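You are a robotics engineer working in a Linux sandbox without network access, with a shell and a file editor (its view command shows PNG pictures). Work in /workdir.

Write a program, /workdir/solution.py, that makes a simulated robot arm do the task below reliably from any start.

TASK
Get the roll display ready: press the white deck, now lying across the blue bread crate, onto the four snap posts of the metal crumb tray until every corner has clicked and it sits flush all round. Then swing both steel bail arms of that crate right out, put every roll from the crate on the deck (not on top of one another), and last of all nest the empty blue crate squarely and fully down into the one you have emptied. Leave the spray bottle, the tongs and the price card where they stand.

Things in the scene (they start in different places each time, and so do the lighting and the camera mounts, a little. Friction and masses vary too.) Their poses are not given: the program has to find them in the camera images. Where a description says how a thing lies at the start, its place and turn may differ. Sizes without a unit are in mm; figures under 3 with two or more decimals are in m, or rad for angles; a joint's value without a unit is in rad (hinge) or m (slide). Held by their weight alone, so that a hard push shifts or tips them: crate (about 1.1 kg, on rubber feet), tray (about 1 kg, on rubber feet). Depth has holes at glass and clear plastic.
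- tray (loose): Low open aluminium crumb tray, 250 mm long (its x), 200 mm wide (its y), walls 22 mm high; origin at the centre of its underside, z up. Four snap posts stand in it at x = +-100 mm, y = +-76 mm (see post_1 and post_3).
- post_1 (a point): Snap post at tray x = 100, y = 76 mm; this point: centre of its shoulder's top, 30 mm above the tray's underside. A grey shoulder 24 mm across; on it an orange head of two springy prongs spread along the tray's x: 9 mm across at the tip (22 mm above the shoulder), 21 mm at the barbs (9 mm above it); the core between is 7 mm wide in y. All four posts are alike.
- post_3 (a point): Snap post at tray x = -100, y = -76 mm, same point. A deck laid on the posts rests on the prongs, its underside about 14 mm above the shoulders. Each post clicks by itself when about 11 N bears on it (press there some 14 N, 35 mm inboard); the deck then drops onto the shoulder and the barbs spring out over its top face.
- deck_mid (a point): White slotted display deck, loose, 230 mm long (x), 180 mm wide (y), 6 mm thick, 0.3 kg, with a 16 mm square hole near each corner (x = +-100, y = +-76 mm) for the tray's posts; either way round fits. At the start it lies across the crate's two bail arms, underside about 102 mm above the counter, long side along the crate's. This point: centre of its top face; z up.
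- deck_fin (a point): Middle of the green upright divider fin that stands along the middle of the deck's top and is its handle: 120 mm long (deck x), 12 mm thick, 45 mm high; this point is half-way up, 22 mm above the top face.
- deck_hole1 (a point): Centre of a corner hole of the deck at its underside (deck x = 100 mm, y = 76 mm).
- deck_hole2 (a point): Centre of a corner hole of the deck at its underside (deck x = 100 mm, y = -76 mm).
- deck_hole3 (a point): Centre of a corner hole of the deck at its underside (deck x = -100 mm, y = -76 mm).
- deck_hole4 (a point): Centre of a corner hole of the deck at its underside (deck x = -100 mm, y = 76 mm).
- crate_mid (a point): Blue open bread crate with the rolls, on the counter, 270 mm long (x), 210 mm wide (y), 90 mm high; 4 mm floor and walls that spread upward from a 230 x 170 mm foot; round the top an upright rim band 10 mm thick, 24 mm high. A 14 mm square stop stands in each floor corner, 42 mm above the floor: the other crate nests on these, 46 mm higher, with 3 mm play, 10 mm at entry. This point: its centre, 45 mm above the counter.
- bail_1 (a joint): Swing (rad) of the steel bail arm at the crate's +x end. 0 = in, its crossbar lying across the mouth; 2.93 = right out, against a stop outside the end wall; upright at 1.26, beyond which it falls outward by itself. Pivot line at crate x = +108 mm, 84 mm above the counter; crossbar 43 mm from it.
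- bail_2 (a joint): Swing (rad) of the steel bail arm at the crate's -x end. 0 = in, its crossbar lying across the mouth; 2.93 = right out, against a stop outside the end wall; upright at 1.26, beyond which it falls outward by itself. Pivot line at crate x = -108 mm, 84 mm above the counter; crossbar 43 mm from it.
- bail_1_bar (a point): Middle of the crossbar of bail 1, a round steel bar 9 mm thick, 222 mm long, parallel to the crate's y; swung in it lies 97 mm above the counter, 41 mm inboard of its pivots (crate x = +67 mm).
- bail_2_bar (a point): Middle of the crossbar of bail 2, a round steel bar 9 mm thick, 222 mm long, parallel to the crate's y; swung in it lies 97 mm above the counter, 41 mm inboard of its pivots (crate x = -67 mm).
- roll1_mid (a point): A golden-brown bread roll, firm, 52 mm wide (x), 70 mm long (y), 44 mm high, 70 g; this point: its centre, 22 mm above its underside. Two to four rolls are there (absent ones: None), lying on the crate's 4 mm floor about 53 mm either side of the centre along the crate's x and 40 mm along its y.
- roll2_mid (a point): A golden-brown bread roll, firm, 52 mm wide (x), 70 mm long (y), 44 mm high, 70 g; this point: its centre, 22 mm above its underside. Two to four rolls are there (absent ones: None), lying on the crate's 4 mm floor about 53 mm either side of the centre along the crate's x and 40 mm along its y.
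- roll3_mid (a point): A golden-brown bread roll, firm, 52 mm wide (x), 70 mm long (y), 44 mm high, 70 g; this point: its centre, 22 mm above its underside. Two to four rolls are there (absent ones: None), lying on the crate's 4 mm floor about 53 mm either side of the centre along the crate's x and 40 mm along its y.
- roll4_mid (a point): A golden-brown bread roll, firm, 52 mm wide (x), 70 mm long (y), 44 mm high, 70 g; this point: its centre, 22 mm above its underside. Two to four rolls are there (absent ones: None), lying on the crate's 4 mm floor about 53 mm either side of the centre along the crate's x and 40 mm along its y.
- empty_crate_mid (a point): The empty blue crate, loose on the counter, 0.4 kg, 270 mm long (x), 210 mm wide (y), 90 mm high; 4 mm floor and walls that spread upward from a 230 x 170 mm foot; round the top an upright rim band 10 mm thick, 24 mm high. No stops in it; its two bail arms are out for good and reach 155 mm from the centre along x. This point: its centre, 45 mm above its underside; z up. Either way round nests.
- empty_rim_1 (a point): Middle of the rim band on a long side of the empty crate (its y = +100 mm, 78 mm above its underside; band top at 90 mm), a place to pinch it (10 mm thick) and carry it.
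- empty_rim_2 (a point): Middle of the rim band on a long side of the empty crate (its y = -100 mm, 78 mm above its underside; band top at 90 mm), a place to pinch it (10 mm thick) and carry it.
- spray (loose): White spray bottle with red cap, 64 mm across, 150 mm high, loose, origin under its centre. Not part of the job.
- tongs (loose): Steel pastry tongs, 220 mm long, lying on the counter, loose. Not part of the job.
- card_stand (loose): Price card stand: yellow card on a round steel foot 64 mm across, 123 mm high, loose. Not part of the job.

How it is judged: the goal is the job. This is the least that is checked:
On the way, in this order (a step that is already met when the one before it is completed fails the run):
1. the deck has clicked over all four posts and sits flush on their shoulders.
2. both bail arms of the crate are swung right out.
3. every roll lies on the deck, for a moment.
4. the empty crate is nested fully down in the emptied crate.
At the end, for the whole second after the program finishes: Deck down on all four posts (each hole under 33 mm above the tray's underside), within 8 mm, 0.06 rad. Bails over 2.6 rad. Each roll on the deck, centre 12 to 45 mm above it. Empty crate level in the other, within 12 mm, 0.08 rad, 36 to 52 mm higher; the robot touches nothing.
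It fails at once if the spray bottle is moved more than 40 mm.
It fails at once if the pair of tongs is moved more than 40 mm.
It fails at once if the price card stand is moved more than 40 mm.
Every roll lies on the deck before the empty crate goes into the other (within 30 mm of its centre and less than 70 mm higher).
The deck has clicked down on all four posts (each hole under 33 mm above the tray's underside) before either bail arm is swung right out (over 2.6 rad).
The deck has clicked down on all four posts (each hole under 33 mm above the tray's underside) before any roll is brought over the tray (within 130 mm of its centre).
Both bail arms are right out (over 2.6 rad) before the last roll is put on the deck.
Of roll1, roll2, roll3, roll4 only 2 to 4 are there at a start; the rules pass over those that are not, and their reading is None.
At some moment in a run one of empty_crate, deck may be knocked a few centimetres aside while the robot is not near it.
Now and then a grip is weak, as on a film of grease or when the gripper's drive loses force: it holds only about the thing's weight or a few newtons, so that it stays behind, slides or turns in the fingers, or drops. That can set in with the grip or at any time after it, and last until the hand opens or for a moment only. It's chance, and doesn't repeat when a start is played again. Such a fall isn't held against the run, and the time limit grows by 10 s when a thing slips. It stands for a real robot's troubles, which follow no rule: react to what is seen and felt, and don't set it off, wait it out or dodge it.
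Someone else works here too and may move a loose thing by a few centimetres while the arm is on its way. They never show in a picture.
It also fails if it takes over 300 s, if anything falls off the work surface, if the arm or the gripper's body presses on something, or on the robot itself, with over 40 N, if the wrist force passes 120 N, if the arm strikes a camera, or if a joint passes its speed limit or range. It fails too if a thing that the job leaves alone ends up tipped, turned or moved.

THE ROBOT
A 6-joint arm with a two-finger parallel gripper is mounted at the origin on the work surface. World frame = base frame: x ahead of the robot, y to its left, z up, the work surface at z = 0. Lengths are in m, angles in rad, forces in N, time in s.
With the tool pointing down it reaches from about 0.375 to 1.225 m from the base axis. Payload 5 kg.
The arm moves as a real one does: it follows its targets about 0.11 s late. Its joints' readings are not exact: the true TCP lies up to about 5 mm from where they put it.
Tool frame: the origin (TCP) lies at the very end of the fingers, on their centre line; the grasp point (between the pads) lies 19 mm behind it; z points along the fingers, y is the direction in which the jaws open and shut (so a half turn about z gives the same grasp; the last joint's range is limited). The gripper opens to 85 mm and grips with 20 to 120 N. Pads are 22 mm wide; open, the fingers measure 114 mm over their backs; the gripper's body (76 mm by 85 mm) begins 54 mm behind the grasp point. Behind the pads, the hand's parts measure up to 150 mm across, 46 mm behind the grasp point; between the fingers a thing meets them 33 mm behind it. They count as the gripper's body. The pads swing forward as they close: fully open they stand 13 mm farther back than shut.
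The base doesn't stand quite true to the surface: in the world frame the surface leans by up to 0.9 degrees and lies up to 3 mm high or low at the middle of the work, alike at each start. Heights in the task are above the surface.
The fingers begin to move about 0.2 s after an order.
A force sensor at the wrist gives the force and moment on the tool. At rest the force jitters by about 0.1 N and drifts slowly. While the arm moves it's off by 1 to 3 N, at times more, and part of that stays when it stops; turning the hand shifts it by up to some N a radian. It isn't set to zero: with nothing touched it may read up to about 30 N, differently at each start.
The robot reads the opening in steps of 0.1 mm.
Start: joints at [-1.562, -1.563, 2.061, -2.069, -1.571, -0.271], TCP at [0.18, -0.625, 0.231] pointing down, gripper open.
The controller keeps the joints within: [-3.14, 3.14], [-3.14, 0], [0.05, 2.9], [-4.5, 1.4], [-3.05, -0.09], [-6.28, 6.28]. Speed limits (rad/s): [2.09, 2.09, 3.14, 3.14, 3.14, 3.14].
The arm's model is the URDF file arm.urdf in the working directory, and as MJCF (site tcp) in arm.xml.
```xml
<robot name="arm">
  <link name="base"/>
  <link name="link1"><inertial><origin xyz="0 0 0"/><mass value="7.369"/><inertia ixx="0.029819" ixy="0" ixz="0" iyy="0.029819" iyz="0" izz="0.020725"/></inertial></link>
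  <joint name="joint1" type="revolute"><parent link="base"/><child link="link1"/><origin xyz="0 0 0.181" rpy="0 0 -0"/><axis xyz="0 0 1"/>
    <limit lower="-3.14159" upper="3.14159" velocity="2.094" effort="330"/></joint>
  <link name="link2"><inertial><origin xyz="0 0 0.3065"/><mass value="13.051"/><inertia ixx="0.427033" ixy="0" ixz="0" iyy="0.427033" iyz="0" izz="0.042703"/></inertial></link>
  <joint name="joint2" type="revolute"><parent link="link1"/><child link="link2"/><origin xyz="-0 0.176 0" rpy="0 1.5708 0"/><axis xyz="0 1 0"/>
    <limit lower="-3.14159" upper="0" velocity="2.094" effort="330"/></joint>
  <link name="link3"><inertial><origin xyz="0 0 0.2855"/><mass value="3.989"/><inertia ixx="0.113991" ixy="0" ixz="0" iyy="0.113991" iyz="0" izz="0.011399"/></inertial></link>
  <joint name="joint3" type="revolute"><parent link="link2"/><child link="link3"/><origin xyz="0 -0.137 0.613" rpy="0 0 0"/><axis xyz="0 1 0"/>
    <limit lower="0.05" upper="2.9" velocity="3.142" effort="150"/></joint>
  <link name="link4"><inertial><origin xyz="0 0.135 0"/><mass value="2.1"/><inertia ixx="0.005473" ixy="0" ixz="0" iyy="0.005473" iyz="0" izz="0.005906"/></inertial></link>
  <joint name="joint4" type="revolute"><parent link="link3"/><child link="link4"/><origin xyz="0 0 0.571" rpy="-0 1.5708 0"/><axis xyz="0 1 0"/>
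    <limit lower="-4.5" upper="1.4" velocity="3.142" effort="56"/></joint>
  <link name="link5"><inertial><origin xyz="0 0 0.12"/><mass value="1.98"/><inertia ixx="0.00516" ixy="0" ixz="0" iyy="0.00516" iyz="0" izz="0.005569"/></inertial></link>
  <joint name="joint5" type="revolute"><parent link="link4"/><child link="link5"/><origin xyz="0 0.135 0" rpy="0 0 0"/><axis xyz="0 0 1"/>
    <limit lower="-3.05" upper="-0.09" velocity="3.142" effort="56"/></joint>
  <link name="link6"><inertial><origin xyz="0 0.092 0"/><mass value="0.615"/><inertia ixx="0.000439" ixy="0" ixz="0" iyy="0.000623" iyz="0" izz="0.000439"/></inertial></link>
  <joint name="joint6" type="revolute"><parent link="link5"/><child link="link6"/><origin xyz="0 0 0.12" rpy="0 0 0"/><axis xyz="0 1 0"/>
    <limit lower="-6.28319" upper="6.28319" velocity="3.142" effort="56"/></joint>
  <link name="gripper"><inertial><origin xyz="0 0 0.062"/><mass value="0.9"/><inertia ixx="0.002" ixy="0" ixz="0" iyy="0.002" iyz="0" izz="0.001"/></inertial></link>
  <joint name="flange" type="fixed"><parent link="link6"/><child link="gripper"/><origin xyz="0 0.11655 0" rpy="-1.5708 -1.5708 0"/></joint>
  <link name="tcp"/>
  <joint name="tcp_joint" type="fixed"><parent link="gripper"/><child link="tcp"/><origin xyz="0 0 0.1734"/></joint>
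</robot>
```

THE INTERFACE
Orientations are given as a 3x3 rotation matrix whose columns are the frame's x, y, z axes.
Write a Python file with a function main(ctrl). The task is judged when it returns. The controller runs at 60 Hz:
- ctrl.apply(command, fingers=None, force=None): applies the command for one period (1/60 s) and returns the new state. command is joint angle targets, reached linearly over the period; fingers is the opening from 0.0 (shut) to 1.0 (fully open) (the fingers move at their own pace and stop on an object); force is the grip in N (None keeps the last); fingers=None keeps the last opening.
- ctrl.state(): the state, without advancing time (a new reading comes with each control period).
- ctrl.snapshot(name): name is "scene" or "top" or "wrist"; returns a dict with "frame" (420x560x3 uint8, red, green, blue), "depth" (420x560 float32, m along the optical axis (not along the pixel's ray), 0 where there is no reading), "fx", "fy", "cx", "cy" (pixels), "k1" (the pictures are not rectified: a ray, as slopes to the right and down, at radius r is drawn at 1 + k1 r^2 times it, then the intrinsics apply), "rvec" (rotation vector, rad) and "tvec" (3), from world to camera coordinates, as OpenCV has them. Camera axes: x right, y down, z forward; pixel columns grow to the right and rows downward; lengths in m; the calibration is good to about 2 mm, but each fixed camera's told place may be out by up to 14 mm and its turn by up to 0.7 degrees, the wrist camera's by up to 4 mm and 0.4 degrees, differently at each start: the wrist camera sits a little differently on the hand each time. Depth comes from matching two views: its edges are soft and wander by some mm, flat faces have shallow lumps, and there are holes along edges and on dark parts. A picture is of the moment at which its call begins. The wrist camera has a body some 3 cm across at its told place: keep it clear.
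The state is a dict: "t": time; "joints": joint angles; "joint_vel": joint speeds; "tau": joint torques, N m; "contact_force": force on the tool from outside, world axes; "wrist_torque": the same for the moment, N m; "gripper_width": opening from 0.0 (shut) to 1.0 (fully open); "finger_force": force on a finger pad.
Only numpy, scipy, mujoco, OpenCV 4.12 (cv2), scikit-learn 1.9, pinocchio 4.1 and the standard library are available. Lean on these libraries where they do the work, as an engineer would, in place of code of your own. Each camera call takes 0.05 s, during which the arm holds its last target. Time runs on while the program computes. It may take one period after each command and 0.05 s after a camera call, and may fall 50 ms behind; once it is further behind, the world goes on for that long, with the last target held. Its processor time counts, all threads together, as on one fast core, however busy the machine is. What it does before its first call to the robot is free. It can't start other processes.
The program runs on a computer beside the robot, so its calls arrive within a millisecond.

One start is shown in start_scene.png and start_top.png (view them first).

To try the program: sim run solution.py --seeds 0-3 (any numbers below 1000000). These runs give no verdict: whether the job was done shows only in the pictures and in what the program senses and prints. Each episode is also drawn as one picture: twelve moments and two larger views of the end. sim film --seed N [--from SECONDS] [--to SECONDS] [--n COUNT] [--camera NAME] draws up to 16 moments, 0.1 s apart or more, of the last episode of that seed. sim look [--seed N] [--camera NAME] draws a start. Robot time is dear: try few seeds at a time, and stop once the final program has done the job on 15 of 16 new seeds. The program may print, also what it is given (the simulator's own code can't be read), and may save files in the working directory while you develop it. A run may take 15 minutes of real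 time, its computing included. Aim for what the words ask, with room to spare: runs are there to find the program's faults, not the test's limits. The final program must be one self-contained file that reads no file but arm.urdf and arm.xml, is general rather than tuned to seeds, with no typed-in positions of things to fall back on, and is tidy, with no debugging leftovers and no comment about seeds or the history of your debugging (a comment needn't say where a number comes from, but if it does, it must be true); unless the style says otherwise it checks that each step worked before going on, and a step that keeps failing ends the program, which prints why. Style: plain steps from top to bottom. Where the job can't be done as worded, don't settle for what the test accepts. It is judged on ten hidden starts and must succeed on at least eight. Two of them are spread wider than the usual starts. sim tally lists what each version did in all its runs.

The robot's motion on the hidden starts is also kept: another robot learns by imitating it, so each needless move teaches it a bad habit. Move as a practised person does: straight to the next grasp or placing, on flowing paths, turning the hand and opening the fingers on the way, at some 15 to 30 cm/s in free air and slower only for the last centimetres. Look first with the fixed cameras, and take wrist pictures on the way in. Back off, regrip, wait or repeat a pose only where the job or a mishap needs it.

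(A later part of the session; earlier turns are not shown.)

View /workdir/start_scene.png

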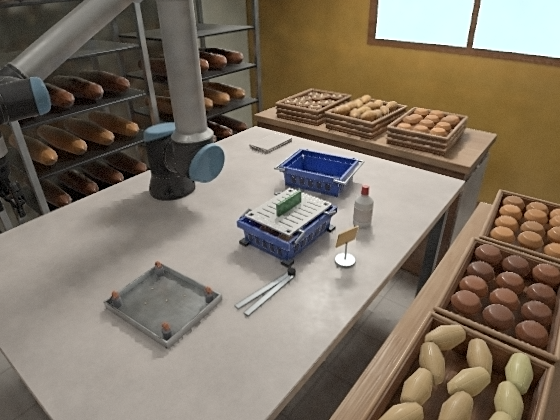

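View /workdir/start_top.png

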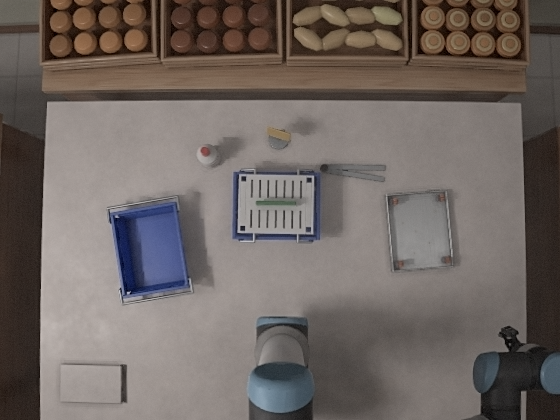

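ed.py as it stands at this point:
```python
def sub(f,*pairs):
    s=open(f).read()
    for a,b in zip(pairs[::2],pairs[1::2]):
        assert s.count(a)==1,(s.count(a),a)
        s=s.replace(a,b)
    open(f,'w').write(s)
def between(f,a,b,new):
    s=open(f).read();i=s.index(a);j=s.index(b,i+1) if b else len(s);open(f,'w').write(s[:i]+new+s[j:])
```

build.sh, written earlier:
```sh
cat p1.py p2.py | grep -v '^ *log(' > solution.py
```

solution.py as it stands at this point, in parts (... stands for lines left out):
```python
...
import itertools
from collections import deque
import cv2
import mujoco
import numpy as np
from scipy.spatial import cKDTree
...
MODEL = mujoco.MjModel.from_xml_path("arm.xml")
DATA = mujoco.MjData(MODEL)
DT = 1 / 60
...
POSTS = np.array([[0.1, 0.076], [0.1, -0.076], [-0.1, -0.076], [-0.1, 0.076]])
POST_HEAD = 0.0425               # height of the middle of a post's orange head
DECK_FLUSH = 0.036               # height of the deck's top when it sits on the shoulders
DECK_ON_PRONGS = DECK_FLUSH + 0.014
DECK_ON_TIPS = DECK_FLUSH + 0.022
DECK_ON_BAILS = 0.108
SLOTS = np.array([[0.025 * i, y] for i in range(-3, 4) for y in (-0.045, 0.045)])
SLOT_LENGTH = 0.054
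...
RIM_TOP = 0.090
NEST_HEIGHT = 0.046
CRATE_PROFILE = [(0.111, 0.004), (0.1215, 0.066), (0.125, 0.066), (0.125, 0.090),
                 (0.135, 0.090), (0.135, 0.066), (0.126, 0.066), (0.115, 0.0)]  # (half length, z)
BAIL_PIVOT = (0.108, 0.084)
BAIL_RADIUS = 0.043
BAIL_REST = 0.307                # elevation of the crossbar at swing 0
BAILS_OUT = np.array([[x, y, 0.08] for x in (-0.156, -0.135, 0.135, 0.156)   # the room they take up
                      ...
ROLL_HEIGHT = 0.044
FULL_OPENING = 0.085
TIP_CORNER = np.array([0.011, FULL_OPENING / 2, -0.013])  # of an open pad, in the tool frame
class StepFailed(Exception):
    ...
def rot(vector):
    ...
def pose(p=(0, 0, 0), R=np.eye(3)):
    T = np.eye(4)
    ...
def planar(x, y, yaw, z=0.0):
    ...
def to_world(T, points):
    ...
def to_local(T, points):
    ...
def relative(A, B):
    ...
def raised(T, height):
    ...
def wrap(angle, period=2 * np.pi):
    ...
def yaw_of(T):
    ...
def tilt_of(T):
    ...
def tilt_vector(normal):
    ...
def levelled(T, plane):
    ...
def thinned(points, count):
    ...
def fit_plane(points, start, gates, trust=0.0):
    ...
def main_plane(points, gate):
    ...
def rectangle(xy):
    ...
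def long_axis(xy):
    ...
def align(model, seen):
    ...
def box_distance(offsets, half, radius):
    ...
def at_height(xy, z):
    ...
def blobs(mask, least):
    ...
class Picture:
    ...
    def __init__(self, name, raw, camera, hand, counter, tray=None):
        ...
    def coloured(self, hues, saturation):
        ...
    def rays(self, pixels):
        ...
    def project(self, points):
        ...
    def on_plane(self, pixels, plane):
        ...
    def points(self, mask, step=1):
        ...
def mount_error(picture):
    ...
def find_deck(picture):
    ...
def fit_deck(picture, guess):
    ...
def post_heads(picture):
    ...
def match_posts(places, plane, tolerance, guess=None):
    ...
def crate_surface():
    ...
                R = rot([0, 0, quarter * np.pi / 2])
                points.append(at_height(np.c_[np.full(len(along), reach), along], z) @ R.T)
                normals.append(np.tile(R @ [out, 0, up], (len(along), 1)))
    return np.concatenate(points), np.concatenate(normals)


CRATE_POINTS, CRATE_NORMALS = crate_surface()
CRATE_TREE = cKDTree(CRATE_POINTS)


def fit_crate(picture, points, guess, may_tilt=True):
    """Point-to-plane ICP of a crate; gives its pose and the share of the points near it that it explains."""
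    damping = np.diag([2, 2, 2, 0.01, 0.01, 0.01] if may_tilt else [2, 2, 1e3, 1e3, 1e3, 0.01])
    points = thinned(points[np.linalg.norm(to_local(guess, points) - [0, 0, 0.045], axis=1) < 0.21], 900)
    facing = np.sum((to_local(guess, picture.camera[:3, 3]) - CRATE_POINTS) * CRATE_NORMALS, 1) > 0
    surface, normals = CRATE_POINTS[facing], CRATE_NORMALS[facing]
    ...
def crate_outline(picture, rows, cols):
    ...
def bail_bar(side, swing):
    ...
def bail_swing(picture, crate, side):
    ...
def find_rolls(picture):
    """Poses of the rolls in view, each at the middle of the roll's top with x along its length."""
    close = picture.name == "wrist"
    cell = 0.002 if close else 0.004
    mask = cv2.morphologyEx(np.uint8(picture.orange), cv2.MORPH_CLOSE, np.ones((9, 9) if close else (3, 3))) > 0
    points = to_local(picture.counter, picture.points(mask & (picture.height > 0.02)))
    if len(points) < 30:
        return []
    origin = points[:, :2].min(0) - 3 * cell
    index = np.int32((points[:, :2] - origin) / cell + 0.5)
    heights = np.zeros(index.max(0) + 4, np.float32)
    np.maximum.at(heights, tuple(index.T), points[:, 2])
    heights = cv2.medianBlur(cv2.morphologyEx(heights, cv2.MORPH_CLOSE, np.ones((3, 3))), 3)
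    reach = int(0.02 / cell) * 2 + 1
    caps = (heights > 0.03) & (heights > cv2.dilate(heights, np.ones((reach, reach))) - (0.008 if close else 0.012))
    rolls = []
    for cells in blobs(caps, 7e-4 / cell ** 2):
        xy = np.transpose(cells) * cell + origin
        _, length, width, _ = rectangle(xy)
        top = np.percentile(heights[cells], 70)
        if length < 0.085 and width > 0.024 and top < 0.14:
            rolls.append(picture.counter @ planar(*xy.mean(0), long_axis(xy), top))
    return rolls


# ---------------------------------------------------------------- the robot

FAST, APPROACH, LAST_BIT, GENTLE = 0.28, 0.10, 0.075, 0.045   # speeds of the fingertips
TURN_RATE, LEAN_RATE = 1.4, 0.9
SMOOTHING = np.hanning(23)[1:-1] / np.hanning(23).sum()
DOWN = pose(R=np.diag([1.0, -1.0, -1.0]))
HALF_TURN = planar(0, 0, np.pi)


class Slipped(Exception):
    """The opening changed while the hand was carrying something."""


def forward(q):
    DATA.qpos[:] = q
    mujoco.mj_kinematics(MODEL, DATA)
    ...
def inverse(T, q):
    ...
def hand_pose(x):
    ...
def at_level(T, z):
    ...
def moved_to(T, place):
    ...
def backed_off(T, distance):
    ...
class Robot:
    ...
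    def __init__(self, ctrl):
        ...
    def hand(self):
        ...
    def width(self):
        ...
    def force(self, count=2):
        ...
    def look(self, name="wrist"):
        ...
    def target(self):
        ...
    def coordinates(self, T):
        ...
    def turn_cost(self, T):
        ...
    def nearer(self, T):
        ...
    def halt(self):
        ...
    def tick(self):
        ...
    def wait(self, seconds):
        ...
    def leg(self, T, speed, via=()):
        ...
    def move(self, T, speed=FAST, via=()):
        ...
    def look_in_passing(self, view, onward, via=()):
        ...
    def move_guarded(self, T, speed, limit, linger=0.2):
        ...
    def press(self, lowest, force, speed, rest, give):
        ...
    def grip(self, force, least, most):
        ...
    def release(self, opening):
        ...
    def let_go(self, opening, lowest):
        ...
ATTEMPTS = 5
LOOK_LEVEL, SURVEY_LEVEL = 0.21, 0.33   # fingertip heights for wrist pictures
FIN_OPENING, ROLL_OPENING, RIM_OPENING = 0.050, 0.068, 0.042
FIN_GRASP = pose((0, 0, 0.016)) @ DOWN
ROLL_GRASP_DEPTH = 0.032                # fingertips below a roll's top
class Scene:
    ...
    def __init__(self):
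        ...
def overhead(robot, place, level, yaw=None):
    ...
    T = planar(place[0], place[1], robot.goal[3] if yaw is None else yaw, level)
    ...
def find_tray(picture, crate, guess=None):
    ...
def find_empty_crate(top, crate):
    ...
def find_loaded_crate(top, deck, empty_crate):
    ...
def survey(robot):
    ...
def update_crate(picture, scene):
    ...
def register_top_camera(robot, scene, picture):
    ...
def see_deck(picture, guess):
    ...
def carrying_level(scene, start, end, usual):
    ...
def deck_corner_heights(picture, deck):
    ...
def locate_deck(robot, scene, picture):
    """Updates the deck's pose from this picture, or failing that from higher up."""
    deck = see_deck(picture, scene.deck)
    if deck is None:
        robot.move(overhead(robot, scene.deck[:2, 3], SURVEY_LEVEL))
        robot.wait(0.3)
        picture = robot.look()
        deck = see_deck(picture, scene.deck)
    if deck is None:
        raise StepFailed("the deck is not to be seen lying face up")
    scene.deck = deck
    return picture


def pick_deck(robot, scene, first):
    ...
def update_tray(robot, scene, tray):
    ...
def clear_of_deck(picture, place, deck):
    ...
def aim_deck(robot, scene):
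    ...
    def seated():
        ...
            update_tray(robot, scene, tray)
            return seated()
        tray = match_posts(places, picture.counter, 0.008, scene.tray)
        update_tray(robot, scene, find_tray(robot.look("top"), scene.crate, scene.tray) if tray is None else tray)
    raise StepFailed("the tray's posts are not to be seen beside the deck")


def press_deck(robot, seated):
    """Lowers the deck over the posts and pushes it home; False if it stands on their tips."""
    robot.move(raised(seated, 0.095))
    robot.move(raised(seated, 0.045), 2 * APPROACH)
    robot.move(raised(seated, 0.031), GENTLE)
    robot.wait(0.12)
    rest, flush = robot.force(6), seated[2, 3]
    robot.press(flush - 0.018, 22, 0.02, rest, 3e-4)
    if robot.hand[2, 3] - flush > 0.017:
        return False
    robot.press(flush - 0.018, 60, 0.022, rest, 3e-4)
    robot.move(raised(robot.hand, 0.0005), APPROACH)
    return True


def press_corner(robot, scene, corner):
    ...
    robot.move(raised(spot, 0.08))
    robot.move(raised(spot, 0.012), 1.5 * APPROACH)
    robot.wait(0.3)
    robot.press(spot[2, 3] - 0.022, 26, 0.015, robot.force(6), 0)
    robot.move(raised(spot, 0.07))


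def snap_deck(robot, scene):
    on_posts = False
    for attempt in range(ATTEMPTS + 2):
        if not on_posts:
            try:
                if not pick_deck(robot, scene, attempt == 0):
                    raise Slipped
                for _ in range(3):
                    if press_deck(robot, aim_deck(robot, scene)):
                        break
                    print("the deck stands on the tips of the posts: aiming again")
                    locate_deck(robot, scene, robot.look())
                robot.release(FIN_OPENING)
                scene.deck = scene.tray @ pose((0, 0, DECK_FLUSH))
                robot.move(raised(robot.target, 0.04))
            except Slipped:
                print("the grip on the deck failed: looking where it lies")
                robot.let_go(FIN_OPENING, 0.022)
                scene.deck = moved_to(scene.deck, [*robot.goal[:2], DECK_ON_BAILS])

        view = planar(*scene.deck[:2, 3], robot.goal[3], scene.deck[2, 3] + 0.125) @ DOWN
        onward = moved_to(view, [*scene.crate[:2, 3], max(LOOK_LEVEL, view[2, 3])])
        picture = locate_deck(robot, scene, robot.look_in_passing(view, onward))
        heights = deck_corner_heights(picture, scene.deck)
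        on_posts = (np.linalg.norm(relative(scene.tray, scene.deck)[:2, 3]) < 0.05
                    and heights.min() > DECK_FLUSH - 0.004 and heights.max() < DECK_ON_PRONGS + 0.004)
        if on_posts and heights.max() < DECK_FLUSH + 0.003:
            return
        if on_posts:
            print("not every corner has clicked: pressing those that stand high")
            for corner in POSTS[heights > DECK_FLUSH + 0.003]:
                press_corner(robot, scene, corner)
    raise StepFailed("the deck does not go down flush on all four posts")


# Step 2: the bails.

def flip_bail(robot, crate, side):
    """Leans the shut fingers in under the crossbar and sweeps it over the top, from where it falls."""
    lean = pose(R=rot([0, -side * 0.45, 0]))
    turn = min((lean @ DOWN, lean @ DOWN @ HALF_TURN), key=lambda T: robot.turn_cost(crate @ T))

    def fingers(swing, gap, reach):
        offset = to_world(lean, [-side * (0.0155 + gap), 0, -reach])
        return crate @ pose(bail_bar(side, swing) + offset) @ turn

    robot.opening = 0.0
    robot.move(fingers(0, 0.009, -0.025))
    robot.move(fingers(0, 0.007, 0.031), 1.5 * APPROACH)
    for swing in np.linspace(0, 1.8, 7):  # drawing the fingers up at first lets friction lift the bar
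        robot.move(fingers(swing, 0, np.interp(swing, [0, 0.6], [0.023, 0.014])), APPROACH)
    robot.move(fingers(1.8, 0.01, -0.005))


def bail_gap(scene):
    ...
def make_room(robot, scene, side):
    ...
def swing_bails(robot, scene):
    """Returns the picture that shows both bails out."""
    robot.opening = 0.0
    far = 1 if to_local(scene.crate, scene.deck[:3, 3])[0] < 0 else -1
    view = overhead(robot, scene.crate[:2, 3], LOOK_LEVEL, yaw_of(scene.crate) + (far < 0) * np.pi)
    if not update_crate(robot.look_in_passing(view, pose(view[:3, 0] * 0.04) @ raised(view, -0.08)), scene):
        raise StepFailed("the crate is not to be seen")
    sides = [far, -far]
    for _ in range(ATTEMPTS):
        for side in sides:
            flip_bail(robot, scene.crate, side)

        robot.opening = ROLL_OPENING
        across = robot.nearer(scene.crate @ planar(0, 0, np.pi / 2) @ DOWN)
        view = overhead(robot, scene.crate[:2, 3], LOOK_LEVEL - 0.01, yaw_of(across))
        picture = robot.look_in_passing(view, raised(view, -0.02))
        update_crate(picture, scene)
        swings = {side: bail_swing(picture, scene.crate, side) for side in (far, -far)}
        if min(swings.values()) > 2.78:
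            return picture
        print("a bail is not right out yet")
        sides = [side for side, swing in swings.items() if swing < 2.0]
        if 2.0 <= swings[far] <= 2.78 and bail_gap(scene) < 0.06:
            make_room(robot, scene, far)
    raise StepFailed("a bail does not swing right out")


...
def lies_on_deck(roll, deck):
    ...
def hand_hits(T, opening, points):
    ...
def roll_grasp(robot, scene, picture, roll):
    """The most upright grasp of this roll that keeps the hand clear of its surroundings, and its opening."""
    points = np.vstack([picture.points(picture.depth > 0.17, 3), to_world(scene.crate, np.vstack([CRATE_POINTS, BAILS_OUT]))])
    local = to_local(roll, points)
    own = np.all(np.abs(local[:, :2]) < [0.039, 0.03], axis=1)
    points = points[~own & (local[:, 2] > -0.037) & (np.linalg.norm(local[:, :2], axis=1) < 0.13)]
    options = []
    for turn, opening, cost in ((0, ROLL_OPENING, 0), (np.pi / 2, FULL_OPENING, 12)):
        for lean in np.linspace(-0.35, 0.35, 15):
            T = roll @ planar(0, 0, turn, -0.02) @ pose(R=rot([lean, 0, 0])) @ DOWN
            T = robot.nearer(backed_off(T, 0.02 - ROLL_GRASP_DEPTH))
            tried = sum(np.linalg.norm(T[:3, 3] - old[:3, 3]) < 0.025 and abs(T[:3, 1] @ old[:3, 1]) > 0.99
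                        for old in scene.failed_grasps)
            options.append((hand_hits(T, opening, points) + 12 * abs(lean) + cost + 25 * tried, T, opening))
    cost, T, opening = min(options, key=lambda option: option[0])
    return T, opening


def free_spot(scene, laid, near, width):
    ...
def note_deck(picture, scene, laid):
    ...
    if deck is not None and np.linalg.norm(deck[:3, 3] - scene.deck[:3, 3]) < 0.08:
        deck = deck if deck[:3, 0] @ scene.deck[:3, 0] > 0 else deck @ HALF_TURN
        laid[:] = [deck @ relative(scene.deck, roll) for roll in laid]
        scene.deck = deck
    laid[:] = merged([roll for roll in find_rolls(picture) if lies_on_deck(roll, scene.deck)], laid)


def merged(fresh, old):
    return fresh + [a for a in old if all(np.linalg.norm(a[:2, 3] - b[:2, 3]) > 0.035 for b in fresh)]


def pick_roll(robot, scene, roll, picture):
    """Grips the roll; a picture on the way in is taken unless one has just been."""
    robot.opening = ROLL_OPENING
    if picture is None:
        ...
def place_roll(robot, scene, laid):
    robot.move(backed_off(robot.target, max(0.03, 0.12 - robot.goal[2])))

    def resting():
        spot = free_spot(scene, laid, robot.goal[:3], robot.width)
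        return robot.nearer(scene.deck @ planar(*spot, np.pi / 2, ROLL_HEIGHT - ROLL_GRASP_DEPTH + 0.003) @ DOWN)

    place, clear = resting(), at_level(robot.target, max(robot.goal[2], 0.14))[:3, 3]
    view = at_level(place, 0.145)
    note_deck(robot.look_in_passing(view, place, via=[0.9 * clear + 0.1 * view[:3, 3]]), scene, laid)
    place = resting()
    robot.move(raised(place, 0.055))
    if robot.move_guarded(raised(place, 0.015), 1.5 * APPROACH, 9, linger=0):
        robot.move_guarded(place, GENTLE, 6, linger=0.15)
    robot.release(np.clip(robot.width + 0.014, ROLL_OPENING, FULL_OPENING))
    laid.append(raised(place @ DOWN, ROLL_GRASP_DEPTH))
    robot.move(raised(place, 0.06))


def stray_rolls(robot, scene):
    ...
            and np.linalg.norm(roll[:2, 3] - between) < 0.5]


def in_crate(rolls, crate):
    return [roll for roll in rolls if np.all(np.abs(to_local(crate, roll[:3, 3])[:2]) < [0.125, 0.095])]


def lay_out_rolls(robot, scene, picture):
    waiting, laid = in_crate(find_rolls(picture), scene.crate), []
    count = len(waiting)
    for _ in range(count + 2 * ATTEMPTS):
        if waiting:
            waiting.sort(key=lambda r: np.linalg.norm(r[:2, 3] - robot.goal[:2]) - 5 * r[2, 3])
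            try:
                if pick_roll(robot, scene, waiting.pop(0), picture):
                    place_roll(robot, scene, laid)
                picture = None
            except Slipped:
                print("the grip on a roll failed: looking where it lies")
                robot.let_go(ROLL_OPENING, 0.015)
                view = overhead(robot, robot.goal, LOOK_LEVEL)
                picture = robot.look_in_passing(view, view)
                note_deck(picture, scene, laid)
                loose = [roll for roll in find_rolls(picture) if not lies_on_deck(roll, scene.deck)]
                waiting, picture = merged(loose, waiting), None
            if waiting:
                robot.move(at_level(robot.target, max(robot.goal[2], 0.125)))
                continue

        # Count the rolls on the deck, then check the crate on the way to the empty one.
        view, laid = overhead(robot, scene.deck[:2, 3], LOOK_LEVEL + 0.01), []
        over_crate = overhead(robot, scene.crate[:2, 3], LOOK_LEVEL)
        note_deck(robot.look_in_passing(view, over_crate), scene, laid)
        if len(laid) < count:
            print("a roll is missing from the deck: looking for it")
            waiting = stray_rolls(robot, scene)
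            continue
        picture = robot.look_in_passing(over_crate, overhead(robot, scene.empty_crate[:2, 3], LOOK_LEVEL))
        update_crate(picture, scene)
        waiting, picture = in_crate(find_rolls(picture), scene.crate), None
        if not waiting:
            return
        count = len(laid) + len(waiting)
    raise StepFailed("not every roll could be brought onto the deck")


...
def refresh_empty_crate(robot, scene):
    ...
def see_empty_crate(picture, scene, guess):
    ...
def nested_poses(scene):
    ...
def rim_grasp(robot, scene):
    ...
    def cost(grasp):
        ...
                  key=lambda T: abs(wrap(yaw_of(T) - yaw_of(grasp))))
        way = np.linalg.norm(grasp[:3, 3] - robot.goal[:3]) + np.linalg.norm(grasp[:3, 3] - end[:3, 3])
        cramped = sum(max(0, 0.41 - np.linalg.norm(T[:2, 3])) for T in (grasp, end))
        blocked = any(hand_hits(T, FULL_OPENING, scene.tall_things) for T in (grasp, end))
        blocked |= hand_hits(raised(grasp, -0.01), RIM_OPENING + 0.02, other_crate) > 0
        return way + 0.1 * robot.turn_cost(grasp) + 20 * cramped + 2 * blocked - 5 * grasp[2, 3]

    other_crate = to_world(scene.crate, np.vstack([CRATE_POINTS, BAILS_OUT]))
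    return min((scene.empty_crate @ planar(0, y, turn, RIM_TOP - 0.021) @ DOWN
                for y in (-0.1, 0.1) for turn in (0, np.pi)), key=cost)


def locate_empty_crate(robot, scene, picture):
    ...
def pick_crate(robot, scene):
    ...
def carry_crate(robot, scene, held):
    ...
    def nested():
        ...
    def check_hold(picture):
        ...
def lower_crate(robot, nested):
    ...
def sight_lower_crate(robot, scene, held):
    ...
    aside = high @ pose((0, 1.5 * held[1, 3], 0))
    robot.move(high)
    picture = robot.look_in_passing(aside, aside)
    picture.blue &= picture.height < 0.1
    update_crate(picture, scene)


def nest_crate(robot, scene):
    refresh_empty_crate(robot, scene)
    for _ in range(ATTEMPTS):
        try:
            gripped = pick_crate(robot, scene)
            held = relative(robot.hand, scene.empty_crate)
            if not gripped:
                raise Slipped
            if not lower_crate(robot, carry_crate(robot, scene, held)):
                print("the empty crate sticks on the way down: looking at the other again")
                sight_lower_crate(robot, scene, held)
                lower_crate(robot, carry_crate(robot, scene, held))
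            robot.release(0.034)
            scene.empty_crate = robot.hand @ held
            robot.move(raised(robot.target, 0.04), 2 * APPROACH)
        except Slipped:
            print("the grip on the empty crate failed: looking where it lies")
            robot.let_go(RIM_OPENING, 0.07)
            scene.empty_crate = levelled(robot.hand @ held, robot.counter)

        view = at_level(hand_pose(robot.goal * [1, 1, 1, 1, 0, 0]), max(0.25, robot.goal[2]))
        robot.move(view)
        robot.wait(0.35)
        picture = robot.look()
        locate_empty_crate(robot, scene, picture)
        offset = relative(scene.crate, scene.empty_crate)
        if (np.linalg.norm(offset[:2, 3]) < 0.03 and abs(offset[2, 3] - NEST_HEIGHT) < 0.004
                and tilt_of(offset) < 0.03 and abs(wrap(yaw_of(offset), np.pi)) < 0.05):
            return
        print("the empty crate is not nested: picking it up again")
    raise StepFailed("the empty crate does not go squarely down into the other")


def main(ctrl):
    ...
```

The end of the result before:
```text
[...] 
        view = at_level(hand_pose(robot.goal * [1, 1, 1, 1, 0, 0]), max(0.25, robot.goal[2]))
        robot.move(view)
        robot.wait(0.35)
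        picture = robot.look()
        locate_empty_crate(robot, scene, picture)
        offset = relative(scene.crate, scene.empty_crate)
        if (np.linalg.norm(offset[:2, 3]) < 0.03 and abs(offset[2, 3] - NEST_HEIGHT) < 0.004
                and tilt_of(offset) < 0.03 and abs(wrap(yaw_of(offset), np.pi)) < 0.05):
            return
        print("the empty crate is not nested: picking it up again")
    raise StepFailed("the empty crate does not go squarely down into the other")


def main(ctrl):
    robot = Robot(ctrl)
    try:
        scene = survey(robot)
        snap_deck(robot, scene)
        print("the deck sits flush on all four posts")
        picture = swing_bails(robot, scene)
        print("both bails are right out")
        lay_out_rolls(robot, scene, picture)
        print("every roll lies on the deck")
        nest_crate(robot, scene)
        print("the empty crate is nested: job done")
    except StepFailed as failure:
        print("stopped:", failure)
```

```bash
cd /workdir; python - <<'E'
from ed import *
sub('p2.py',
'0.28, 0.10, 0.075, 0.045','0.28, 0.10, 0.06, 0.045',
'raised(place, 0.015), 1.5 * APPROACH, 9','raised(place, 0.015), 1.1 * APPROACH, 9',
'''def press_deck(robot, seated):
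    """Lowers the deck over the posts and pushes it home; False if it stands on their tips."""
    robot.move(raised(seated, 0.095))
    robot.move(raised(seated, 0.045), 2 * APPROACH)
    robot.move(raised(seated, 0.031), GENTLE)
''','''def press_deck(robot, scene, seated):
    """Lowers the deck over the posts and pushes it home; False if it stands on their tips."""
    # If the tray reaches in under the crate's rim, the deck goes down beside the rim first.
    edge = np.vstack([np.linspace([-0.115, y, 0], [0.115, y, 0], 24) for y in (-0.09, 0.09)])
    gap = box_distance(to_local(scene.crate, to_world(scene.tray, edge))[:, :2], (0.135, 0.105), 0).min()
    away = scene.crate[:3, 0] * np.sign(to_local(scene.crate, scene.tray[:3, 3])[0])
    beside = pose(max(0.004 - gap, 0) * away) @ seated
    robot.move(raised(beside, 0.095))
    robot.move(raised(beside, 0.045), 2 * APPROACH)
    robot.move(raised(beside, 0.031), GENTLE)
    robot.move(raised(seated, 0.030), GENTLE)
''','press_deck(robot, aim_deck','press_deck(robot, scene, aim_deck',
'''    cost, T, opening = min(options, key=lambda option: option[0])
    log("roll grasp", cost, tilt_of(T), opening, relative(scene.crate, roll))
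    return T, opening
''','''    return min(options, key=lambda option: option[0])[1:]
''',
'''    points = np.vstack([picture.points(picture.depth > 0.17, 3), to_world(scene.crate, np.vstack([CRATE_POINTS, BAILS_OUT]))])
''','''    points = np.vstack([picture.points(picture.depth > 0.17, 3), to_world(scene.crate, OPEN_CRATE)])
''','to_world(scene.crate, np.vstack([CRATE_POINTS, BAILS_OUT]))','to_world(scene.crate, OPEN_CRATE)',
'''        picture = robot.look()
        locate_empty_crate(robot, scene, picture)
''','''        locate_empty_crate(robot, scene, robot.look())
''',
'''def flip_bail(robot, crate, side):''','''def flip_bail(robot, crate, side):''',
'''    def fingers(swing, gap, reach):
''','''    def fingers(swing, gap, reach):
        """The fingers' side `gap` short of the bar, their tips `reach` past it."""
''',
'def snap_deck(robot, scene):\n','def snap_deck(robot, scene):\n    """Presses the deck home by its fin, then checks the height of each corner."""\n',
'def lay_out_rolls(robot, scene, picture):\n','def lay_out_rolls(robot, scene, picture):\n    """Moves the rolls one by one, until all are seen on the deck and none in the crate."""\n',
'def nest_crate(robot, scene):\n','def nest_crate(robot, scene):\n    """Sets the empty crate into the other, then checks that it sits level at the nesting height."""\n',
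'"""Returns the picture that shows both bails out."""','"""Swings out the far bail, then the near one; returns the picture that shows both out."""',
'def merged(fresh, old):\n','def merged(fresh, old):\n    """The rolls just seen, and those known before that are not among them."""\n',
'"""The opening changed while the hand was carrying something."""','"""A grip missed, or its load has slipped."""')
sub('p1.py','CRATE_TREE = cKDTree(CRATE_POINTS)\n','CRATE_TREE = cKDTree(CRATE_POINTS)\nOPEN_CRATE = np.vstack([CRATE_POINTS, BAILS_OUT])\n')
E
sh build.sh; wc -l p1.py p2.py; grep -c '^def ' solution.py; grep -o '^ *def [a-z_]*' solution.py | sort | uniq -d; awk 'length>120{print NR": "length}' solution.py; sed -n '1,/the robot$/p' solution.py
```

```text
  475 p1.py
  872 p2.py
 1347 total
82
    def __init__
"""Snap the deck onto the tray, swing out the bails, lay out the rolls and nest the crates.

Lengths are in m, angles in rad, forces in N.  A pose is a 4x4 matrix in the world frame.
"""
import itertools
from collections import deque

import cv2
import mujoco
import numpy as np
from scipy.spatial import cKDTree

cv2.setNumThreads(1)
MODEL = mujoco.MjModel.from_xml_path("arm.xml")
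DATA = mujoco.MjData(MODEL)
DT = 1 / 60

# Tray and deck.  The deck's frame is at the centre of its top face.
POSTS = np.array([[0.1, 0.076], [0.1, -0.076], [-0.1, -0.076], [-0.1, 0.076]])
POST_HEAD = 0.0425               # height of the middle of a post's orange head
DECK_FLUSH = 0.036               # height of the deck's top when it sits on the shoulders
DECK_ON_PRONGS = DECK_FLUSH + 0.014
DECK_ON_TIPS = DECK_FLUSH + 0.022
DECK_ON_BAILS = 0.108
SLOTS = np.array([[0.025 * i, y] for i in range(-3, 4) for y in (-0.045, 0.045)])
SLOT_LENGTH = 0.054

# Crates.  A crate's frame is at the centre of its underside.
RIM_TOP = 0.090
NEST_HEIGHT = 0.046
CRATE_PROFILE = [(0.111, 0.004), (0.1215, 0.066), (0.125, 0.066), (0.125, 0.090),
                 (0.135, 0.090), (0.135, 0.066), (0.126, 0.066), (0.115, 0.0)]  # (half length, z)
BAIL_PIVOT = (0.108, 0.084)
BAIL_RADIUS = 0.043
BAIL_REST = 0.307                # elevation of the crossbar at swing 0
BAILS_OUT = np.array([[x, y, 0.08] for x in (-0.156, -0.135, 0.135, 0.156)   # the room they take up
                      for y in np.linspace(-0.115, 0.115, 24)])

ROLL_HEIGHT = 0.044
FULL_OPENING = 0.085
TIP_CORNER = np.array([0.011, FULL_OPENING / 2, -0.013])  # of an open pad, in the tool frame


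class StepFailed(Exception):
    """A step keeps failing; the message says why."""


# ---------------------------------------------------------------- geometry

def rot(vector):
    return cv2.Rodrigues(np.asarray(vector, float))[0]


def pose(p=(0, 0, 0), R=np.eye(3)):
    T = np.eye(4)
    T[:3, :3], T[:3, 3] = R, p
    return T


def planar(x, y, yaw, z=0.0):
    return pose((x, y, z), rot([0, 0, yaw]))


def to_world(T, points):
    return np.asarray(points) @ T[:3, :3].T + T[:3, 3]


def to_local(T, points):
    return (np.asarray(points) - T[:3, 3]) @ T[:3, :3]


def relative(A, B):
    return np.linalg.inv(A) @ B


def raised(T, height):
    return pose((0, 0, height)) @ T


def wrap(angle, period=2 * np.pi):
    return (angle + period / 2) % period - period / 2


def yaw_of(T):
    return np.arctan2(T[1, 0], T[0, 0])


def tilt_of(T):
    return np.arccos(np.clip(abs(T[2, 2]), 0, 1))


def tilt_vector(normal):
    """Rotation vector that turns the vertical into this normal."""
    axis = np.array([-normal[1], normal[0], 0.0])
    sine = np.linalg.norm(axis)
    return axis * np.arctan2(sine, normal[2]) / max(sine, 1e-12)


def levelled(T, plane):
    """The pose that lies flat on the plane under T."""
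    local = relative(plane, T)
    return plane @ planar(local[0, 3], local[1, 3], yaw_of(local))


def thinned(points, count):
    return points[::max(1, len(points) // count)]


def fit_plane(points, start, gates, trust=0.0):
    """Refines a plane (a pose whose z is the normal) on the points near it.

    Points that spread over less than `trust` leave its normal much as it was.
    """
    local = to_local(start, points)
    A, z, fit = np.c_[local[:, :2], np.ones(len(local))], local[:, 2], np.zeros(3)
    for gate in gates:
        near = np.abs(z - A @ fit) < gate
        if near.sum() < 30:
            break
        ridge = np.diag([1, 1, 0]) * (1e-3 + near.sum() * trust ** 2)
        fit = np.linalg.solve(A[near].T @ A[near] + ridge, A[near].T @ z[near])
    return start @ pose((0, 0, fit[2]), rot(tilt_vector([-fit[0], -fit[1], 1])))


def main_plane(points, gate):
    """The upward-facing plane that holds most of the points."""
    points = thinned(points, 500)
    a, b, c = points[np.random.default_rng(0).integers(len(points), size=(3, 120))]
    normals = np.cross(b - a, c - a)
    normals /= np.linalg.norm(normals, axis=1, keepdims=True) + 1e-12
    normals *= np.sign(normals[:, 2:])
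    support = (np.abs(points @ normals.T - np.sum(a * normals, 1)) < gate).sum(0)
    best = np.argmax(support * (normals[:, 2] > 0.5))
    return fit_plane(points, pose(a[best], rot(tilt_vector(normals[best]))), [gate] * 3)


def rectangle(xy):
    """Smallest rectangle round the points: centre, length, width, yaw of the long side."""
    centre, (a, b), degrees = cv2.minAreaRect(np.float32(xy))
    return np.array(centre), max(a, b), min(a, b), np.radians(degrees) + (b > a) * np.pi / 2


def long_axis(xy):
    x, y = np.linalg.eigh(np.cov(xy.T))[1][:, 1]
    return np.arctan2(y, x)


def align(model, seen):
    """Planar pose that carries the model's 2-D points onto the seen ones."""
    a, b = model @ [1, 1j], seen @ [1, 1j]
    yaw = np.angle(np.sum((b - b.mean()) * np.conj(a - a.mean())))
    shift = b.mean() - a.mean() * np.exp(1j * yaw)
    return planar(shift.real, shift.imag, yaw)


def box_distance(offsets, half, radius):
    """Distance of 2-D offsets from a box with rounded corners; negative inside."""
    outside = np.abs(offsets) - np.subtract(half, radius)
    return np.linalg.norm(np.maximum(outside, 0), axis=-1) + np.minimum(outside.max(-1), 0) - radius


def at_height(xy, z):
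    return np.c_[xy, np.full(len(xy), z)]


def blobs(mask, least):
    """Row and column indices of each connected patch with at least so many pixels."""
    _, labels, stats, _ = cv2.connectedComponentsWithStats(mask.astype(np.uint8))
    for label, (x, y, w, h, area) in enumerate(stats):
        if label and area >= least:
            rows, cols = np.nonzero(labels[y:y + h, x:x + w] == label)
            yield rows + y, cols + x


# ---------------------------------------------------------------- pictures

class Picture:
    """One camera picture with its points in the world, colour masks and the counter's plane."""
    ray_tables = {}

    def __init__(self, name, raw, camera, hand, counter, tray=None):
        self.name, self.camera, self.hand = name, camera, hand
        self.frame, self.depth = raw["frame"], raw["depth"]
        self.focal, self.centre = np.array([raw["fx"], raw["fy"]]), np.array([raw["cx"], raw["cy"]])
        self.k1 = raw["k1"]
        if name not in self.ray_tables:
            grid = np.dstack(np.meshgrid(*map(np.arange, self.depth.shape[::-1])))
            self.ray_tables[name] = np.float32(self.rays(grid))
        self.xyz = cv2.transform(self.ray_tables[name] * self.depth[..., None], camera[:3])

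        # Pixels on a jump in depth float between two surfaces and are left out.
        jump = cv2.morphologyEx(self.depth, cv2.MORPH_GRADIENT, np.ones((3, 3)))
        self.valid = self.depth > 0
        self.solid = self.valid & (jump < 0.04 * self.depth)

        sparse = np.s_[::6, ::6]
        points, colours = self.xyz[sparse][self.solid[sparse]], self.frame[sparse][self.solid[sparse]]
        bare = (colours.min(1) > 0.6 * colours.max(1)) & (np.linalg.norm(points, axis=1) < 1.1)
        if tray is not None:
            bare &= np.any(np.abs(to_local(tray, points)[:, :2]) > [0.145, 0.12], axis=1)
        self.counter = fit_plane(points[bare], counter, (0.025, 0.012, 0.006, 0.004, 0.003), 0.08)
        self.height = cv2.transform(self.xyz, np.linalg.inv(self.counter)[2:3])
        bare &= np.abs(to_local(self.counter, points)[:, 2]) < 0.005
        self.counter_points = points[bare]

        grey = np.median(colours[bare], axis=0) if bare.sum() > 30 else np.ones(3)
        balanced = cv2.transform(self.frame, np.diag(grey.min() / grey))
        self.hsv = cv2.cvtColor(balanced, cv2.COLOR_RGB2HSV)
        radius = cv2.magnitude(self.xyz[..., 0], self.xyz[..., 1])
        elsewhere = self.valid & ((radius < 0.25) | (radius > 1.05) | (self.xyz[..., 0] < 0) | (self.height < -0.04))
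        self.in_reach = cv2.dilate(np.uint8(elsewhere), np.ones((7, 7))) == 0
        vivid = 65 if name == "wrist" else 35   # small things look paler from the fixed cameras
        self.blue = self.coloured((104, 128), vivid)
        self.green = self.coloured((45, 85), vivid)
        self.orange = self.coloured((0, 23), vivid) | self.coloured((174, 180), vivid)

    def coloured(self, hues, saturation):
        return (cv2.inRange(self.hsv, (hues[0], saturation, 30), (hues[1], 255, 255)) > 0) & self.in_reach

    def rays(self, pixels):
        """Rays of unit depth, in camera axes, through (column, row) pixels."""
        drawn = slopes = (np.asarray(pixels, float) - self.centre) / self.focal
        for _ in range(4):
            slopes = drawn / (1 + self.k1 * (slopes[..., :1] ** 2 + slopes[..., 1:] ** 2))
        return np.concatenate([slopes, np.ones_like(slopes[..., :1])], -1)

    def project(self, points):
        local = to_local(self.camera, points)
        slopes = local[..., :2] / local[..., 2:]
        return slopes * (1 + self.k1 * (slopes[..., :1] ** 2 + slopes[..., 1:] ** 2)) * self.focal + self.centre

    def on_plane(self, pixels, plane):
        """Where the pixels' rays meet a plane, in that plane's x and y."""
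        camera = relative(plane, self.camera)
        rays = self.rays(pixels) @ camera[:3, :3].T
        return camera[:2, 3] - rays[..., :2] * camera[2, 3] / rays[..., 2:]

    def points(self, mask, step=1):
        grid = np.s_[::step, ::step]
        return self.xyz[grid][(mask & self.solid)[grid]].astype(float)


def mount_error(picture):
    """True place of the wrist camera less its told place, in tool axes, from the open fingertips."""
    value = picture.frame.max(2).astype(float)
    value[picture.frame[..., 2] - picture.frame[..., 0].astype(int) > 20] = np.median(value)  # blue is not finger
    corners = picture.project(to_world(picture.hand, TIP_CORNER * [[1, -1, 1], [1, 1, 1]]))
    row, darks, columns = int(corners[:, 1].mean()) - 22, [], []
    for corner in corners:
        cols = int(corner[0]) + np.arange(-22, 23) * (1 if corner[0] < picture.centre[0] else -1)
        window = value[row:row + 75, cols]          # columns run from the finger into the gap
        background = np.median(window[:, -6:])
        darks.append(np.clip((0.75 * background - window) / (0.35 * background), 0, 1))
        columns.append(cols)

    # The dark pads begin at one row; below it, the inner edges of their ends run down the picture.
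    top = max(np.argmax(dark[:, 4:].sum(1) > 3) for dark in darks)
    rows, edges = np.arange(top + 8, min(top + 26, 75)), []
    if len(rows) == 0:
        return np.zeros(3)
    for dark, cols in zip(darks, columns):
        last = 44 - np.argmax(dark[rows, ::-1] > 0.5, axis=1)
        edge = np.median([c - 1.5 + dark[r, c - 1:c + 3].sum() for r, c in zip(rows, last)])
        edges.append(np.interp(edge, np.arange(45), cols))

    tips = picture.hand @ pose((0, 0, TIP_CORNER[2]))
    front = picture.on_plane([np.mean(edges), row + top - 0.5], tips)[0]
    left, right = picture.on_plane([[edge, row + rows.mean()] for edge in edges], tips)[:, 1]
    camera = relative(tips, picture.camera)[:3, 3]
    error = [TIP_CORNER[0], 0, 0] + (camera - [front, (left + right) / 2, 0]) * FULL_OPENING / (right - left) - camera
    return error if np.abs(error).max() < 0.008 else np.zeros(3)


# ---------------------------------------------------------------- finding things

def find_deck(picture):
    """Rough pose of the deck from its green fin and the plate round it, or None."""
    patches = [b for b in blobs(picture.green, 25) if picture.valid[b].sum() > 20]
    if not patches:
        return None
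    fin = max(patches, key=lambda b: len(b[0]))
    fin = thinned(picture.xyz[fin][picture.valid[fin]].astype(float), 1500)
    points = picture.points(picture.hsv[..., 1] < 60, 3 if picture.name == "wrist" else 1)
    points = points[np.linalg.norm(points - np.median(fin, 0), axis=1) < 0.085]
    if len(points) < 100:
        return None
    plane = main_plane(points, 0.004)
    xy = to_local(plane, fin)[:, :2]
    xy = xy[np.linalg.norm(xy - np.median(xy, 0), axis=1) < 0.1]
    yaw, centre = long_axis(xy), np.median(xy, 0)
    along = np.array([np.cos(yaw), np.sin(yaw)])
    centre += along * np.percentile((xy - centre) @ along, [1, 99]).mean()
    return plane @ planar(*centre, yaw)


def fit_deck(picture, guess):
    """Exact pose of the deck from a wrist picture: its plane from depth, the rest from its slots."""
    points = picture.points((picture.hsv[..., 1] < 60) & (picture.hsv[..., 2] > 45), 4)
    local = to_local(guess, points)
    points = points[np.all(np.abs(local) < [0.1, 0.075, 0.025], axis=1)]
    if len(points) < 100:
        return None
    plane = fit_plane(points, guess, (0.015, 0.008, 0.004, 0.002, 0.002))

    # The plate as seen from straight above, one cell per millimetre.
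    half = 140
    cells = np.dstack(np.meshgrid(*[np.arange(-half, half + 1, 10) * 1e-3] * 2))
    corners = picture.project(to_world(plane, at_height(cells.reshape(-1, 2), 0))).reshape(cells.shape)
    index = np.float32(np.dstack(np.meshgrid(*[np.arange(2 * half + 1) / 10] * 2)))
    pixels = cv2.remap(np.float32(corners), index, None, cv2.INTER_LINEAR)
    grey = cv2.remap(picture.hsv[..., 2], pixels, None, cv2.INTER_LINEAR)
    off_plane = cv2.transform(picture.xyz, np.linalg.inv(plane)[2:3])
    unhidden = np.uint8(picture.valid & (off_plane < 0.004))
    unhidden = cv2.medianBlur(cv2.remap(unhidden, pixels, None, cv2.INTER_NEAREST), 5) > 0
    dark = grey < 0.72 * cv2.morphologyEx(grey, cv2.MORPH_CLOSE, np.ones((11, 11)))

    centres, turns = [], []
    for rows, cols in blobs(dark, 150):
        xy = (np.c_[cols, rows] - half) * 1e-3
        centre, length, width, yaw = rectangle(xy)
        if abs(length - SLOT_LENGTH) < 0.0035 and width < 0.009 and unhidden[rows, cols].mean() > 0.6:
            centres.append(xy.mean(0))
            turns.append(wrap(yaw - np.pi / 2, np.pi))
    if len(centres) < 3:
        return None
    centres = np.array(centres)

    # Try each slot as the first one seen; slots that should show but don't count against it.
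    turn, best, best_score = np.median(turns), None, 2.5
    turned = SLOTS @ rot([0, 0, turn])[:2, :2].T
    for shift in (centres[:3, None] - turned).reshape(-1, 2):
        distance = np.linalg.norm(centres[:, None] - (turned + shift), axis=2)
        matched = distance.min(1) < 0.005
        col, row = np.clip(np.int32((turned + shift) * 1e3 + half + 0.5), 0, 2 * half).T
        missing = unhidden[row, col] & ~dark[row, col] & (distance.min(0) > 0.005)
        score = matched.sum() - (~matched).sum() - missing.sum() - 5 * np.linalg.norm(shift)
        if score > best_score:
            best, best_score = align(SLOTS[distance.argmin(1)[matched]], centres[matched]), score
    return None if best is None else plane @ best


def post_heads(picture):
    """Places, in the counter's plane, of the orange patches that may be post heads, and their areas."""
    plane = picture.counter @ pose((0, 0, POST_HEAD))
    places, areas = [], []
    for rows, cols in blobs(picture.orange, 40 if picture.name == "wrist" else 5):
        heights = picture.height[rows, cols][picture.valid[rows, cols]]
        if not (len(heights) and 0 < np.median(heights) < 0.07):
            continue
        corners = np.concatenate([np.c_[cols, rows] + [dx, dy] for dx in (-0.5, 0.5) for dy in (-0.5, 0.5)])
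        hull = cv2.convexHull(np.float32(corners))[:, 0]
        moments = cv2.moments(np.float32(picture.on_plane(hull, plane) * 1e3))
        if moments["m00"] < 900:
            places.append(np.array([moments["m10"], moments["m01"]]) / moments["m00"] * 1e-3)
            areas.append(moments["m00"] * 1e-6)
    return np.reshape(places, (-1, 2)), np.array(areas)


def match_posts(places, plane, tolerance, guess=None):
    """Pose of the tray that explains most of the places: three of them, or two with a guess."""
    best, best_score = None, 2.5 if guess is None else 1.5
    for pair in itertools.combinations(range(len(places)), 2):
        span = np.linalg.norm(places[pair[0]] - places[pair[1]])
        for posts in itertools.permutations(range(4), 2):
            if abs(span - np.linalg.norm(POSTS[posts[0]] - POSTS[posts[1]])) > tolerance:
                continue
            T = align(POSTS[list(posts)], places[list(pair)])
            distance = np.linalg.norm(to_world(T, at_height(POSTS, 0))[:, None, :2] - places, axis=2)
            matched = distance.min(1) < tolerance
            T = plane @ align(POSTS[matched], places[distance.argmin(1)[matched]])
            score = matched.sum() - 10 * distance.min(1)[matched].mean()
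            if guess is not None:
                offset = relative(guess, T)
                score -= 5 * np.linalg.norm(offset[:2, 3]) + abs(yaw_of(offset))
            if score > best_score:
                best, best_score = T, score
    return best


def crate_surface():
    """Points and outward normals all over a crate."""
    spacing = 0.005
    x, y = np.meshgrid(np.arange(-0.11, 0.111, spacing), np.arange(-0.08, 0.081, spacing))
    points, normals = [at_height(np.c_[x.ravel(), y.ravel()], 0.004)], [np.tile([0, 0, 1.0], (x.size, 1))]
    for start, end in zip(np.array(CRATE_PROFILE), np.array(CRATE_PROFILE[1:])):
        length = np.linalg.norm(end - start)
        out, up = np.array([start[1] - end[1], end[0] - start[0]]) / length
        count = int(np.ceil(length / spacing))
        for share in (np.arange(count) + 0.5) / count:
            half, z = start + share * (end - start)
            for quarter in range(4):
                reach, run = (half, half - 0.03) if quarter % 2 == 0 else (half - 0.03, half)
                along = np.linspace(-run, run, int(2 * run / spacing))
                R = rot([0, 0, quarter * np.pi / 2])
                points.append(at_height(np.c_[np.full(len(along), reach), along], z) @ R.T)
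                normals.append(np.tile(R @ [out, 0, up], (len(along), 1)))
    return np.concatenate(points), np.concatenate(normals)


CRATE_POINTS, CRATE_NORMALS = crate_surface()
CRATE_TREE = cKDTree(CRATE_POINTS)
OPEN_CRATE = np.vstack([CRATE_POINTS, BAILS_OUT])


def fit_crate(picture, points, guess, may_tilt=True):
    """Point-to-plane ICP of a crate; gives its pose and the share of the points near it that it explains."""
    damping = np.diag([2, 2, 2, 0.01, 0.01, 0.01] if may_tilt else [2, 2, 1e3, 1e3, 1e3, 0.01])
    points = thinned(points[np.linalg.norm(to_local(guess, points) - [0, 0, 0.045], axis=1) < 0.21], 900)
    facing = np.sum((to_local(guess, picture.camera[:3, 3]) - CRATE_POINTS) * CRATE_NORMALS, 1) > 0
    surface, normals = CRATE_POINTS[facing], CRATE_NORMALS[facing]
    tree, T, share = cKDTree(surface, balanced_tree=False), guess, 0.0
    for gate in (0.06, 0.04, 0.03, 0.02, 0.012, 0.008, 0.006, 0.005, 0.005):
        local = to_local(T, points)
        distance, index = tree.query(local, distance_upper_bound=gate)
        near = np.isfinite(distance)
        if near.sum() < 60:
            return guess, 0.0
        local, index, share = local[near], index[near], near.mean()
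        error = np.sum((local - surface[index]) * normals[index], 1)
        J = np.c_[normals[index], np.cross(local, normals[index])]
        weighted = J / (1 + (3 * error / gate) ** 2)[:, None]
        step = np.linalg.solve(weighted.T @ J + damping, weighted.T @ error)
        T = T @ pose(step[:3], rot(step[3:]))
    return T, share


def crate_outline(picture, rows, cols):
    """Rough pose of a crate standing on the counter from its blue pixels in the top picture, or None."""
    if len(rows) < 100:
        return None
    centre, length, width, yaw = rectangle(picture.on_plane(np.c_[cols, rows], picture.counter @ pose((0, 0, RIM_TOP))))
    fits = abs(length - 0.27) < 0.025 and abs(width - 0.21) < 0.025
    return picture.counter @ planar(*centre, yaw) if fits else None


def bail_bar(side, swing):
    """Middle of a crossbar in the crate's frame."""
    elevation = swing + BAIL_REST
    return np.array([side * (BAIL_PIVOT[0] - BAIL_RADIUS * np.cos(elevation)), 0,
                     BAIL_PIVOT[1] + BAIL_RADIUS * np.sin(elevation)])


def bail_swing(picture, crate, side):
    """Swing at which a wrist picture shows the crossbar; 0 if it is not seen."""
    points = to_local(crate, picture.points(~picture.blue & ~picture.orange & (picture.height > 0.06)))
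    points = points[(np.abs(points[:, 1]) < 0.09) & (to_local(picture.hand, to_world(crate, points))[:, 2] > 0.01)]
    x, z = BAIL_PIVOT[0] - side * points[:, 0], points[:, 2] - 0.004 - BAIL_PIVOT[1]
    swing = wrap(np.arctan2(z, x) - np.pi / 2) + np.pi / 2 - BAIL_REST
    swing = swing[(np.abs(np.hypot(x, z) - BAIL_RADIUS) < 0.007) & (swing > -0.25) & (swing < 3.2)]
    return np.median(swing) if len(swing) > 40 else 0.0


def find_rolls(picture):
    """Poses of the rolls in view, each at the middle of the roll's top with x along its length."""
    close = picture.name == "wrist"
    cell = 0.002 if close else 0.004
    mask = cv2.morphologyEx(np.uint8(picture.orange), cv2.MORPH_CLOSE, np.ones((9, 9) if close else (3, 3))) > 0
    points = to_local(picture.counter, picture.points(mask & (picture.height > 0.02)))
    if len(points) < 30:
        return []
    origin = points[:, :2].min(0) - 3 * cell
    index = np.int32((points[:, :2] - origin) / cell + 0.5)
    heights = np.zeros(index.max(0) + 4, np.float32)
    np.maximum.at(heights, tuple(index.T), points[:, 2])
    heights = cv2.medianBlur(cv2.morphologyEx(heights, cv2.MORPH_CLOSE, np.ones((3, 3))), 3)
    reach = int(0.02 / cell) * 2 + 1
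    caps = (heights > 0.03) & (heights > cv2.dilate(heights, np.ones((reach, reach))) - (0.008 if close else 0.012))
    rolls = []
    for cells in blobs(caps, 7e-4 / cell ** 2):
        xy = np.transpose(cells) * cell + origin
        _, length, width, _ = rectangle(xy)
        top = np.percentile(heights[cells], 70)
        if length < 0.085 and width > 0.024 and top < 0.14:
            rolls.append(picture.counter @ planar(*xy.mean(0), long_axis(xy), top))
    return rolls


# ---------------------------------------------------------------- the robot
```

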